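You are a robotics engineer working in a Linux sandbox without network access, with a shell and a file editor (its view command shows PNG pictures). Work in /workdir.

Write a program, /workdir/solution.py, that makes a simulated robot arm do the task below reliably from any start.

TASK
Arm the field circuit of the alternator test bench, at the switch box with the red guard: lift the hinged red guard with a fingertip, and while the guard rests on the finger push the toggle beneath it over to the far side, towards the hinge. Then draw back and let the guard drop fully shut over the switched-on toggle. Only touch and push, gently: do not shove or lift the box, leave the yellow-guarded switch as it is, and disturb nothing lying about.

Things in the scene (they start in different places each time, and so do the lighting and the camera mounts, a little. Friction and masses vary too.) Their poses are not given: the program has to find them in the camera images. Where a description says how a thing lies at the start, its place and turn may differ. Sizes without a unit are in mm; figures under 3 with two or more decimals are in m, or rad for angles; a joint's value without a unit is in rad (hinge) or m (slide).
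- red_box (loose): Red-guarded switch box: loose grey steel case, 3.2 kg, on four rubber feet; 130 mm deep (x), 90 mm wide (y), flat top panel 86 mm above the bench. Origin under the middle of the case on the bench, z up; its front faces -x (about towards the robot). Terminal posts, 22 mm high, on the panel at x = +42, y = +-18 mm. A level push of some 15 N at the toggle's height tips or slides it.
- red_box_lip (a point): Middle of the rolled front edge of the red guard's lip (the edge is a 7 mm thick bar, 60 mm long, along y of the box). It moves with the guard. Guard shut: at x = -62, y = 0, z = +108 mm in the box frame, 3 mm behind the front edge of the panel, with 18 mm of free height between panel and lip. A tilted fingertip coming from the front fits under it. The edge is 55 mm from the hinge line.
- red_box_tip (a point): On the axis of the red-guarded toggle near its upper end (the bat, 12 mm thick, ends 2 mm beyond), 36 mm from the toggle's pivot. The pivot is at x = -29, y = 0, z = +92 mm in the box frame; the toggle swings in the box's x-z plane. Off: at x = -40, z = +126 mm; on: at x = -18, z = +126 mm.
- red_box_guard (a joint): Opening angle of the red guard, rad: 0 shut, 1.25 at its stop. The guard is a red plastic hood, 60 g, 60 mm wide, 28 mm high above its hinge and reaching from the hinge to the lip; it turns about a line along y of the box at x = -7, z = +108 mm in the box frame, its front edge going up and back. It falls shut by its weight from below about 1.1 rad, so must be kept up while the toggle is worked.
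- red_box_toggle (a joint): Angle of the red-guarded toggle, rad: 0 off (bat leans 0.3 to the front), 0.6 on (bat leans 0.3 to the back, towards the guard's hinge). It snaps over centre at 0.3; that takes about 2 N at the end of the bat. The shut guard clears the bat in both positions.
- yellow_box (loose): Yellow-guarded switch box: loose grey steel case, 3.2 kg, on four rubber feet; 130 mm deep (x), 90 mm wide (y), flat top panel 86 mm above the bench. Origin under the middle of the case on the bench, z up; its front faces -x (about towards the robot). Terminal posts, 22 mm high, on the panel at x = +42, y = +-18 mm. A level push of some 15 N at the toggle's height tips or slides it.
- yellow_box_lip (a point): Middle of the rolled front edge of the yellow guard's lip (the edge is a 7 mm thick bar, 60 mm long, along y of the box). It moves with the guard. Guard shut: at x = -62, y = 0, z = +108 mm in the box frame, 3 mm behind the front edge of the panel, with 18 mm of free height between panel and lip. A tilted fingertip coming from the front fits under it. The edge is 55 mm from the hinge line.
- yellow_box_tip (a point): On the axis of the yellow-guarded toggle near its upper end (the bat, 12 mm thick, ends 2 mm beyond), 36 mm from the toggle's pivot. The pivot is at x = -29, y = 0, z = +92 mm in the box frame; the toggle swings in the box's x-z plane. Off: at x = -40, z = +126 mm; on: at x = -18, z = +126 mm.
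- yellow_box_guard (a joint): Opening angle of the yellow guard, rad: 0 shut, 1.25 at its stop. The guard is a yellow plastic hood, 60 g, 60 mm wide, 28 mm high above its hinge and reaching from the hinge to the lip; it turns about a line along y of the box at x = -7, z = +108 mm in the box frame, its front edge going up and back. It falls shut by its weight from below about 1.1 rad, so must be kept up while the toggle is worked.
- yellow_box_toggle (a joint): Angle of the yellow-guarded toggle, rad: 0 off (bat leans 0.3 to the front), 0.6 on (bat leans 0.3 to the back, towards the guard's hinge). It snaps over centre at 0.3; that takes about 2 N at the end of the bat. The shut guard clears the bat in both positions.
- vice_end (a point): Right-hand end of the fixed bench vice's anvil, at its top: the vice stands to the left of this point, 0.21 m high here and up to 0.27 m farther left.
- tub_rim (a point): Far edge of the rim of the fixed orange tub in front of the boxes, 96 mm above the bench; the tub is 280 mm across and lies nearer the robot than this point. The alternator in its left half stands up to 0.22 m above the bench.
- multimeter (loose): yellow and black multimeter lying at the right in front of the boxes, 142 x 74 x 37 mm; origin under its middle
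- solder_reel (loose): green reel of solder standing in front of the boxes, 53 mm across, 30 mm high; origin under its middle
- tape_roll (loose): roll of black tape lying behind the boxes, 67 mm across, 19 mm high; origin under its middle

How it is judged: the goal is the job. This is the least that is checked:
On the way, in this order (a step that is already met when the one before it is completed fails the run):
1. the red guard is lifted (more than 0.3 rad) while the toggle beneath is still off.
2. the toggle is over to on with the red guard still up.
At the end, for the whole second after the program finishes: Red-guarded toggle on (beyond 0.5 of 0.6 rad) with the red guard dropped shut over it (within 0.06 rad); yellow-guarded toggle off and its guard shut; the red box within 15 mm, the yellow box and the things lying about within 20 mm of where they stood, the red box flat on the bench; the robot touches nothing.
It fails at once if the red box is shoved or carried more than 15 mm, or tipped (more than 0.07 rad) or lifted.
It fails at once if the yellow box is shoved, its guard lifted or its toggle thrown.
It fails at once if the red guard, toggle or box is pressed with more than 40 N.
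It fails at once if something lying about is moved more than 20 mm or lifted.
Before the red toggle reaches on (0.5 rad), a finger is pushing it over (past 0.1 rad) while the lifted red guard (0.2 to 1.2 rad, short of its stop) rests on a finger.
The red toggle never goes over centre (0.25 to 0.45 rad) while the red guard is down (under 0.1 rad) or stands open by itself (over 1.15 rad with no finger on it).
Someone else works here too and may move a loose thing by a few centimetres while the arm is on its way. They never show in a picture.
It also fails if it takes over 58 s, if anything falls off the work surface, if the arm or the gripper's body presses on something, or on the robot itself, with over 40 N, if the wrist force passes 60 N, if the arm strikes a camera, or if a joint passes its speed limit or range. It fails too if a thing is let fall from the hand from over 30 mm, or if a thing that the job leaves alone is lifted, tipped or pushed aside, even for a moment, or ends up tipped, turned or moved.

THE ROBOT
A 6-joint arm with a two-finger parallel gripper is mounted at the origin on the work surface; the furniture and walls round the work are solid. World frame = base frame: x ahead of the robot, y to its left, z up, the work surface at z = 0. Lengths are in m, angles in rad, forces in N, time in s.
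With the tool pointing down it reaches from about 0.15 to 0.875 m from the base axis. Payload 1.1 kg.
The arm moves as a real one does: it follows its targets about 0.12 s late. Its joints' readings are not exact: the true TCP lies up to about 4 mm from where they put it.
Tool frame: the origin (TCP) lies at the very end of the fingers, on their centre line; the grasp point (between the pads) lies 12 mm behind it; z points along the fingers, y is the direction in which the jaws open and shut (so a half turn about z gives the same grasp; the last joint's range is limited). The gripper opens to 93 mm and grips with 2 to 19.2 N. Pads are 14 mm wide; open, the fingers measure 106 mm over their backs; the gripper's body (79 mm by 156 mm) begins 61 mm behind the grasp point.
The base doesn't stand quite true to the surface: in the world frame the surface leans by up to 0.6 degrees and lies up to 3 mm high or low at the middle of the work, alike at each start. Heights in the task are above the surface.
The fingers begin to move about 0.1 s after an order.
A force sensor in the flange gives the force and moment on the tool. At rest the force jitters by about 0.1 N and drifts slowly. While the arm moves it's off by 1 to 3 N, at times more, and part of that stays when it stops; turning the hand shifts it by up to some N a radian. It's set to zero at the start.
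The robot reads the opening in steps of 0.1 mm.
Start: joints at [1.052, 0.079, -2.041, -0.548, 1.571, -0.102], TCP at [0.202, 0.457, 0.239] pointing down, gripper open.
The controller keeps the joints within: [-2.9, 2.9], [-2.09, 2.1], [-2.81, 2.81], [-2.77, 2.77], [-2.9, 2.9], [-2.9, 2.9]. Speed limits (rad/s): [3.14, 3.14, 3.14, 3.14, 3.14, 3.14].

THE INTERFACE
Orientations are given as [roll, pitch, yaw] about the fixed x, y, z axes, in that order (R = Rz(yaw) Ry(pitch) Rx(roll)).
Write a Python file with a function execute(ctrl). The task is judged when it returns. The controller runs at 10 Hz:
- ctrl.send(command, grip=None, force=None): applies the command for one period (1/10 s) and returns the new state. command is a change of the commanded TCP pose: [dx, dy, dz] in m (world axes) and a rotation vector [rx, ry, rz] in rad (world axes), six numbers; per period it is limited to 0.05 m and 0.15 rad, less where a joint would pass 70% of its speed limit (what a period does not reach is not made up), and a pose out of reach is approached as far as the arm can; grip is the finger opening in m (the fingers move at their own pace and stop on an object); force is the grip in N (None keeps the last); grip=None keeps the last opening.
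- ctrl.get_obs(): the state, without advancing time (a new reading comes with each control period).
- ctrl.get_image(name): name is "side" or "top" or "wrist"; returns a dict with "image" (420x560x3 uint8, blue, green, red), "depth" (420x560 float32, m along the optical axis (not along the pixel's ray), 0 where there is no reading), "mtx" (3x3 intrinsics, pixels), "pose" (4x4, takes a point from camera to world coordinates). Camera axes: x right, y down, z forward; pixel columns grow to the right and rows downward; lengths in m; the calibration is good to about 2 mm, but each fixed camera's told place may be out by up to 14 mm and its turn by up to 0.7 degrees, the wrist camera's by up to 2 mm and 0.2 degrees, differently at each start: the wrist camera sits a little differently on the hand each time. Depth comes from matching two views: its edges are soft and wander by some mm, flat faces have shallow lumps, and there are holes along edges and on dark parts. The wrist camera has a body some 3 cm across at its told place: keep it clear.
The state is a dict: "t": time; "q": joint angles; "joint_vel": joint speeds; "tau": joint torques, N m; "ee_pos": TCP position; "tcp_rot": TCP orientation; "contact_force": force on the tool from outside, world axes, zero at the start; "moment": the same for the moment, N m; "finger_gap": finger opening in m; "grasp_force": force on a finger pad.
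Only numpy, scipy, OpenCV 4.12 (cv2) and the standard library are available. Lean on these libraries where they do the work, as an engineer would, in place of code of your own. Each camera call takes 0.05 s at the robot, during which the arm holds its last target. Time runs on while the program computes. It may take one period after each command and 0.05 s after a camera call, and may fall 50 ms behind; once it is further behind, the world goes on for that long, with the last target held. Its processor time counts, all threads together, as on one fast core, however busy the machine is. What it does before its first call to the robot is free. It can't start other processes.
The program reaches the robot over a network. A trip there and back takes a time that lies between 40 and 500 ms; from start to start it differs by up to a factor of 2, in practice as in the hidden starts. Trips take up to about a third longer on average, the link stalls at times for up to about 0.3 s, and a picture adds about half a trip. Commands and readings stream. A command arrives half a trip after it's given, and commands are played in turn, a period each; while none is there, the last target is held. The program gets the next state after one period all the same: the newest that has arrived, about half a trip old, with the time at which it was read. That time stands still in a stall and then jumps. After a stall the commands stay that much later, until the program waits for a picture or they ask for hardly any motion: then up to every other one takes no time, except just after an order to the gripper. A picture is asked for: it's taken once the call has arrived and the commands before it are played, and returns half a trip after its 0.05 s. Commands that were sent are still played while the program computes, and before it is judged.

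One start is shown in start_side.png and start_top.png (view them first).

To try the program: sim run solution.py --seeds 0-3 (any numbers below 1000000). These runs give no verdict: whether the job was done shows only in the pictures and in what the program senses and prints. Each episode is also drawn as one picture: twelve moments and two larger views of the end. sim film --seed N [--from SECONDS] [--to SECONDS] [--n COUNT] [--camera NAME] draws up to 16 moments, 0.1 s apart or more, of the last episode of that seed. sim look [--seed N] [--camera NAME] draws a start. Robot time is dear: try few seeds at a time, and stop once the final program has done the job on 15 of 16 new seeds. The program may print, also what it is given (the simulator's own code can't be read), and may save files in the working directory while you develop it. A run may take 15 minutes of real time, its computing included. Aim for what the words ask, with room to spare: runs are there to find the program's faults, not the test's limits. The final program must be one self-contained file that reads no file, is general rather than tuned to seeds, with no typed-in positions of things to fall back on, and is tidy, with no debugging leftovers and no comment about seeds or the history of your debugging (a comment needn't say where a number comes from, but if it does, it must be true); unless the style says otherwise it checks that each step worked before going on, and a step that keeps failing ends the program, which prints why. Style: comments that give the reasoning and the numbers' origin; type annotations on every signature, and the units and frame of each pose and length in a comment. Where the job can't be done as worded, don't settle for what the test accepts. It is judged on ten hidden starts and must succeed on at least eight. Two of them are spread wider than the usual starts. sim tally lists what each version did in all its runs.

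View /workdir/start_side.png

View /workdir/start_top.png

```bash
cd /workdir; ls -la; sim --help; sim run --help; sim look --help; sim film --help; python -V; nproc
```

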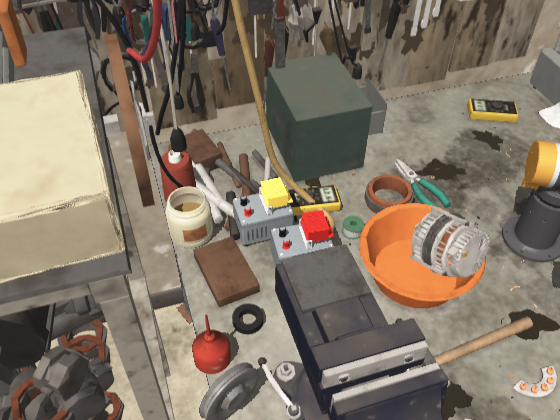

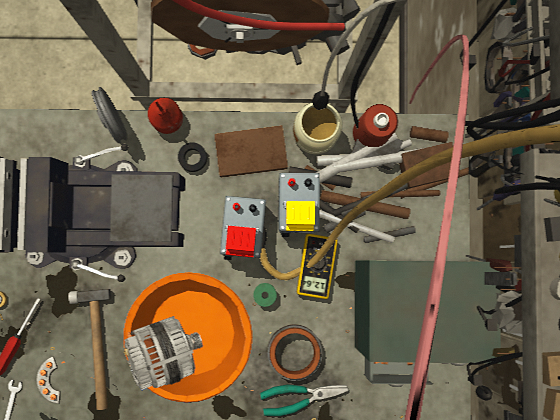

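```text
total 760
drwxr-xr-x  3 agent agent   4096 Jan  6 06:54 .
drwxr-xr-x 23 root  root    4096 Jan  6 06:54 ..
drwxr-xr-x  2 agent agent   4096 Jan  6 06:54 pics
-rw-r--r--  1 agent agent 365980 Jan  1  1970 start_side.png
-rw-r--r--  1 agent agent 395716 Jan  1  1970 start_top.png
usage: sim [-h] {run,look,film,tally} ...

positional arguments:
  {run,look,film,tally}

options:
  -h, --help            show this help message and exit
usage: sim run [-h] [--seeds SEEDS] [--film] program

positional arguments:
  program

options:
  -h, --help     show this help message and exit
  --seeds SEEDS
  --film
usage: sim look [-h] [--seed SEED] [--camera CAMERA]

options:
  -h, --help       show this help message and exit
  --seed SEED
  --camera CAMERA
usage: sim film [-h] [--seed SEED] [--from START] [--to STOP] [--n N]
                [--camera CAMERA]

options:
  -h, --help       show this help message and exit
  --seed SEED
  --from START
  --to STOP
  --n N
  --camera CAMERA
Python 3.13.15
4
```

```bash
cd /workdir; sim look --seed 1; sim look --seed 2 --camera top; sim look --seed 3 --camera wrist; ls pics
cat > probe.py <<'E'
import numpy as np, pickle, time
def execute(ctrl):
    o=ctrl.get_obs(); print(o)
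    d={'obs':o}
    for n in ['top','side','wrist']:
        d[n]=ctrl.get_image(n); print(n,d[n]['mtx'],d[n]['pose'],ctrl.get_obs()['t'], d[n].keys())
    pickle.dump(d,open('d_%d.pkl'%int(time.time()*1000%1e8),'wb'))
E
sim run probe.py --seeds 0-1; ls
```

```text
picture: /workdir/pics/look_1.png
picture: /workdir/pics/look_2.png
picture: /workdir/pics/look_3.png
look_1.png
look_2.png
look_3.png
seed 0: ran (2.28 s)
  peaks (forces smoothed over 0.04 s; joint_speed as a share of its limit): {'wrist_N': 0.04, 'joint_speed': 0.0}
  printed:
    {'t': 0.0, 'q': array([ 1.05167001,  0.07886621, -2.04163816, -0.54761576,  1.57080209,
           -0.10237809]), 'joint_vel': array([ 0.00079219, -0.00387834, -0.0014318 , -0.00039113, -0.0009462 ,
           -0.00014285]), 'tau': array([  0.05322772, -12.3026318 ,   8.51204876,  -1.72953513,
            -0.01513012,   0.02693871]), 'ee_pos': array([0.20210686, 0.45666419, 0.23779313]), 'tcp_rot': array([-3.14137309e+00,  2.08074280e-03,  1.15404832e+00]), 'contact_force': array([0., 0., 0.]), 'moment': array([-4.17821683e-05, -5.87888456e-04,  3.55619841e-04]), 'grasp_force': 0.0, 'finger_gap': 0.09317}
    top [[633.82808328   0.         264.0972057 ]
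     [  0.         633.82808328 220.46134917]
     [  0.           0.           1.        ]] [[-0.00300023 -0.9980415   0.06248322  0.5208096 ]
     [-0.99998725  0.00324808  0.00386547 -0.13584379]
     [-0.00406085 -0.06247083 -0.99803853  1.45627016]
     [ 0.          0.          0.          1.        ]] 0.225 dict_keys(['image', 'depth', 'mtx', 'pose'])
    side [[590.46572754   0.         288.54824664]
     [  0.         590.46572754 212.84818587]
     [  0.           0.           1.        ]] [[-0.947675    0.22834899 -0.22308932  0.8725179 ]
     [ 0.31923444  0.67520319 -0.66497371  0.72072306]
     [-0.00121546 -0.70139675 -0.71277004  1.08024752]
     [ 0.          0.          0.          1.        ]] 0.5333 dict_keys(['image', 'depth', 'mtx', 'pose'])
    wrist [[325.37737218   0.         272.78155609]
     [  0.         325.37737218 215.24728297]
     [  0.           0.           1.        ]] [[ 9.14539267e-01 -3.91032436e-01 -1.03496679e-01  2.26421914e-01]
     [-4.04497128e-01 -8.84120925e-01 -2.33906526e-01  5.18296262e-01]
     [-3.85411931e-05  2.55780812e-01 -9.66734801e-01  3.80886750e-01]
     [ 0.00000000e+00  0.00000000e+00  0.00000000e+00  1.00000000e+00]] 0.8917 dict_keys(['image', 'depth', 'mtx', 'pose'])
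seed 1: ran (2.37 s, 0.08 s of it while the program computed)
  peaks (forces smoothed over 0.04 s; joint_speed as a share of its limit): {'wrist_N': 0.04, 'joint_speed': 0.0}
  printed:
    {'t': 0.0, 'q': array([ 1.05170628,  0.07889946, -2.04168874, -0.54765186,  1.57081233,
           -0.10228214]), 'joint_vel': array([-0.00016553, -0.00320321, -0.00122753,  0.00012762,  0.00171882,
            0.00106557]), 'tau': array([  0.06781893, -12.39086476,   8.54535096,  -1.71954265,
             0.05922343,   0.06268317]), 'ee_pos': array([0.20208213, 0.45666138, 0.2377584 ]), 'tcp_rot': array([-3.14135823e+00,  2.12719231e-03,  1.15398866e+00]), 'contact_force': array([0., 0., 0.]), 'moment': array([0.00681396, 0.00454238, 0.00256758]), 'grasp_force': 0.0, 'finger_gap': 0.09317}
    top [[633.82808328   0.         264.0972057 ]
     [  0.         633.82808328 220.46134917]
     [  0.           0.           1.        ]] [[-0.01901592 -0.99907256  0.03863182  0.51070333]
     [-0.99980945  0.01917201  0.00367394 -0.14346093]
     [-0.00441119 -0.0385546  -0.99924676  1.44538583]
     [ 0.          0.          0.          1.        ]] 0.3 dict_keys(['image', 'depth', 'mtx', 'pose'])
    side [[590.46572754   0.         288.54824664]
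     [  0.         590.46572754 212.84818587]
     [  0.           0.           1.        ]] [[-0.94225665  0.24199843 -0.23149333  0.89029732]
     [ 0.33487798  0.67462229 -0.65783091  0.72476374]
     [-0.00302349 -0.69736757 -0.71670728  1.10445091]
     [ 0.          0.          0.          1.        ]] 0.65 dict_keys(['image', 'depth', 'mtx', 'pose'])
    wrist [[325.37737218   0.         272.78155609]
     [  0.         325.37737218 215.24728297]
     [  0.           0.           1.        ]] [[ 9.14539183e-01 -3.91032680e-01 -1.03496498e-01  2.26423185e-01]
     [-4.04497318e-01 -8.84120872e-01 -2.33906397e-01  5.18295540e-01]
     [-3.83691185e-05  2.55780621e-01 -9.66734851e-01  3.80886863e-01]
     [ 0.00000000e+00  0.00000000e+00  0.00000000e+00  1.00000000e+00]] 0.95 dict_keys(['image', 'depth', 'mtx', 'pose'])
2 run
d_18610365.pkl
d_18617056.pkl
pics
probe.py
start_side.png
start_top.png
```

View /workdir/pics/look_1.png

View /workdir/pics/look_2.png

View /workdir/pics/look_3.png

```bash
cd /workdir; ls pics; python -c "import matplotlib; print(1)"; for s in 4 5 6 7 8 9 10 11 12 13 14 15; do sim look --seed $s --camera top; done; python -c "
import cv2,numpy as np
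im=[cv2.imread(f'pics/look_{s}.png') for s in range(4,16)]
print(im[0].shape)
"
```

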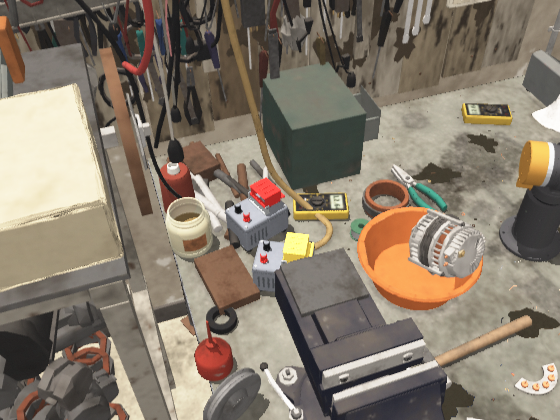

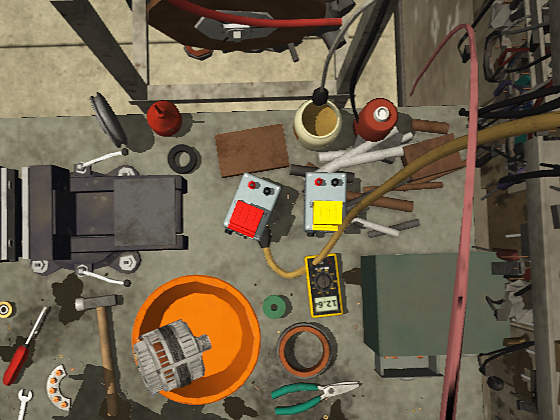

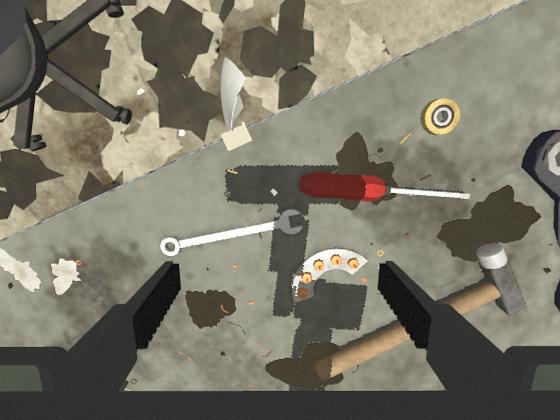

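```text
look_1.png
look_2.png
look_3.png
picture: /workdir/pics/look_4.png
picture: /workdir/pics/look_5.png
picture: /workdir/pics/look_6.png
picture: /workdir/pics/look_7.png
picture: /workdir/pics/look_8.png
picture: /workdir/pics/look_9.png
picture: /workdir/pics/look_10.png
picture: /workdir/pics/look_11.png
picture: /workdir/pics/look_12.png
picture: /workdir/pics/look_13.png
picture: /workdir/pics/look_14.png
picture: /workdir/pics/look_15.png
(420, 560, 3)
Traceback (most recent call last):
  File "<string>", line 1, in <module>
    import matplotlib; print(1)
    ^^^^^^^^^^^^^^^^^
ModuleNotFoundError: No module named 'matplotlib'
```

```bash
cd /workdir; cat > v.py <<'E'
import cv2,numpy as np,pickle,glob
im=[cv2.resize(cv2.imread(f'pics/look_{s}.png')[130:330,180:400],None,fx=2,fy=2,interpolation=cv2.INTER_CUBIC) for s in range(4,16)]
cv2.imwrite('m.png',np.vstack([np.hstack(im[i:i+4]) for i in (0,4,8)]))
def cloud(d):
    h,w=d['depth'].shape; v,u=np.mgrid[:h,:w]; K=d['mtx']; z=d['depth']
    P=np.stack([(u-K[0,2])/K[0,0]*z,(v-K[1,2])/K[1,1]*z,z],-1)
    return P@d['pose'][:3,:3].T+d['pose'][:3,3], z>0
d=pickle.load(open(sorted(glob.glob('d_*.pkl'))[0],'rb'))
out=[]
for n in ['top','side']:
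    P,ok=cloud(d[n]); H=np.zeros((900,1000,3),np.uint8)
    p=P[ok]; o=np.argsort(p[:,2]); p=p[o]
    col=cv2.applyColorMap(np.clip(p[:,2]/0.6*255,0,255).astype(np.uint8)[:,None],cv2.COLORMAP_TURBO)[:,0]
    r=((0.9-p[:,0])*1000).astype(int); c=((0.45-p[:,1])*1000).astype(int); m=(r>=0)&(r<898)&(c>=0)&(c<998)
    for a in range(3):
      for b in range(3): H[r[m]+a,c[m]+b]=col[m]
    for x in np.arange(0,.9,.1): cv2.line(H,(0,int((.9-x)*1000)),(999,int((.9-x)*1000)),(255,255,255)); cv2.putText(H,'%.1f'%x,(0,int((.9-x)*1000)),0,.5,(255,255,255))
    for y in np.arange(-.5,.5,.1): cv2.line(H,(int((.45-y)*1000),0),(int((.45-y)*1000),899),(255,255,255)); cv2.putText(H,'%.1f'%y,(int((.45-y)*1000),15),0,.5,(255,255,255))
    out.append(H)
cv2.imwrite('h.png',np.hstack(out))
E
python v.py
```

View /workdir/m.png

View /workdir/h.png

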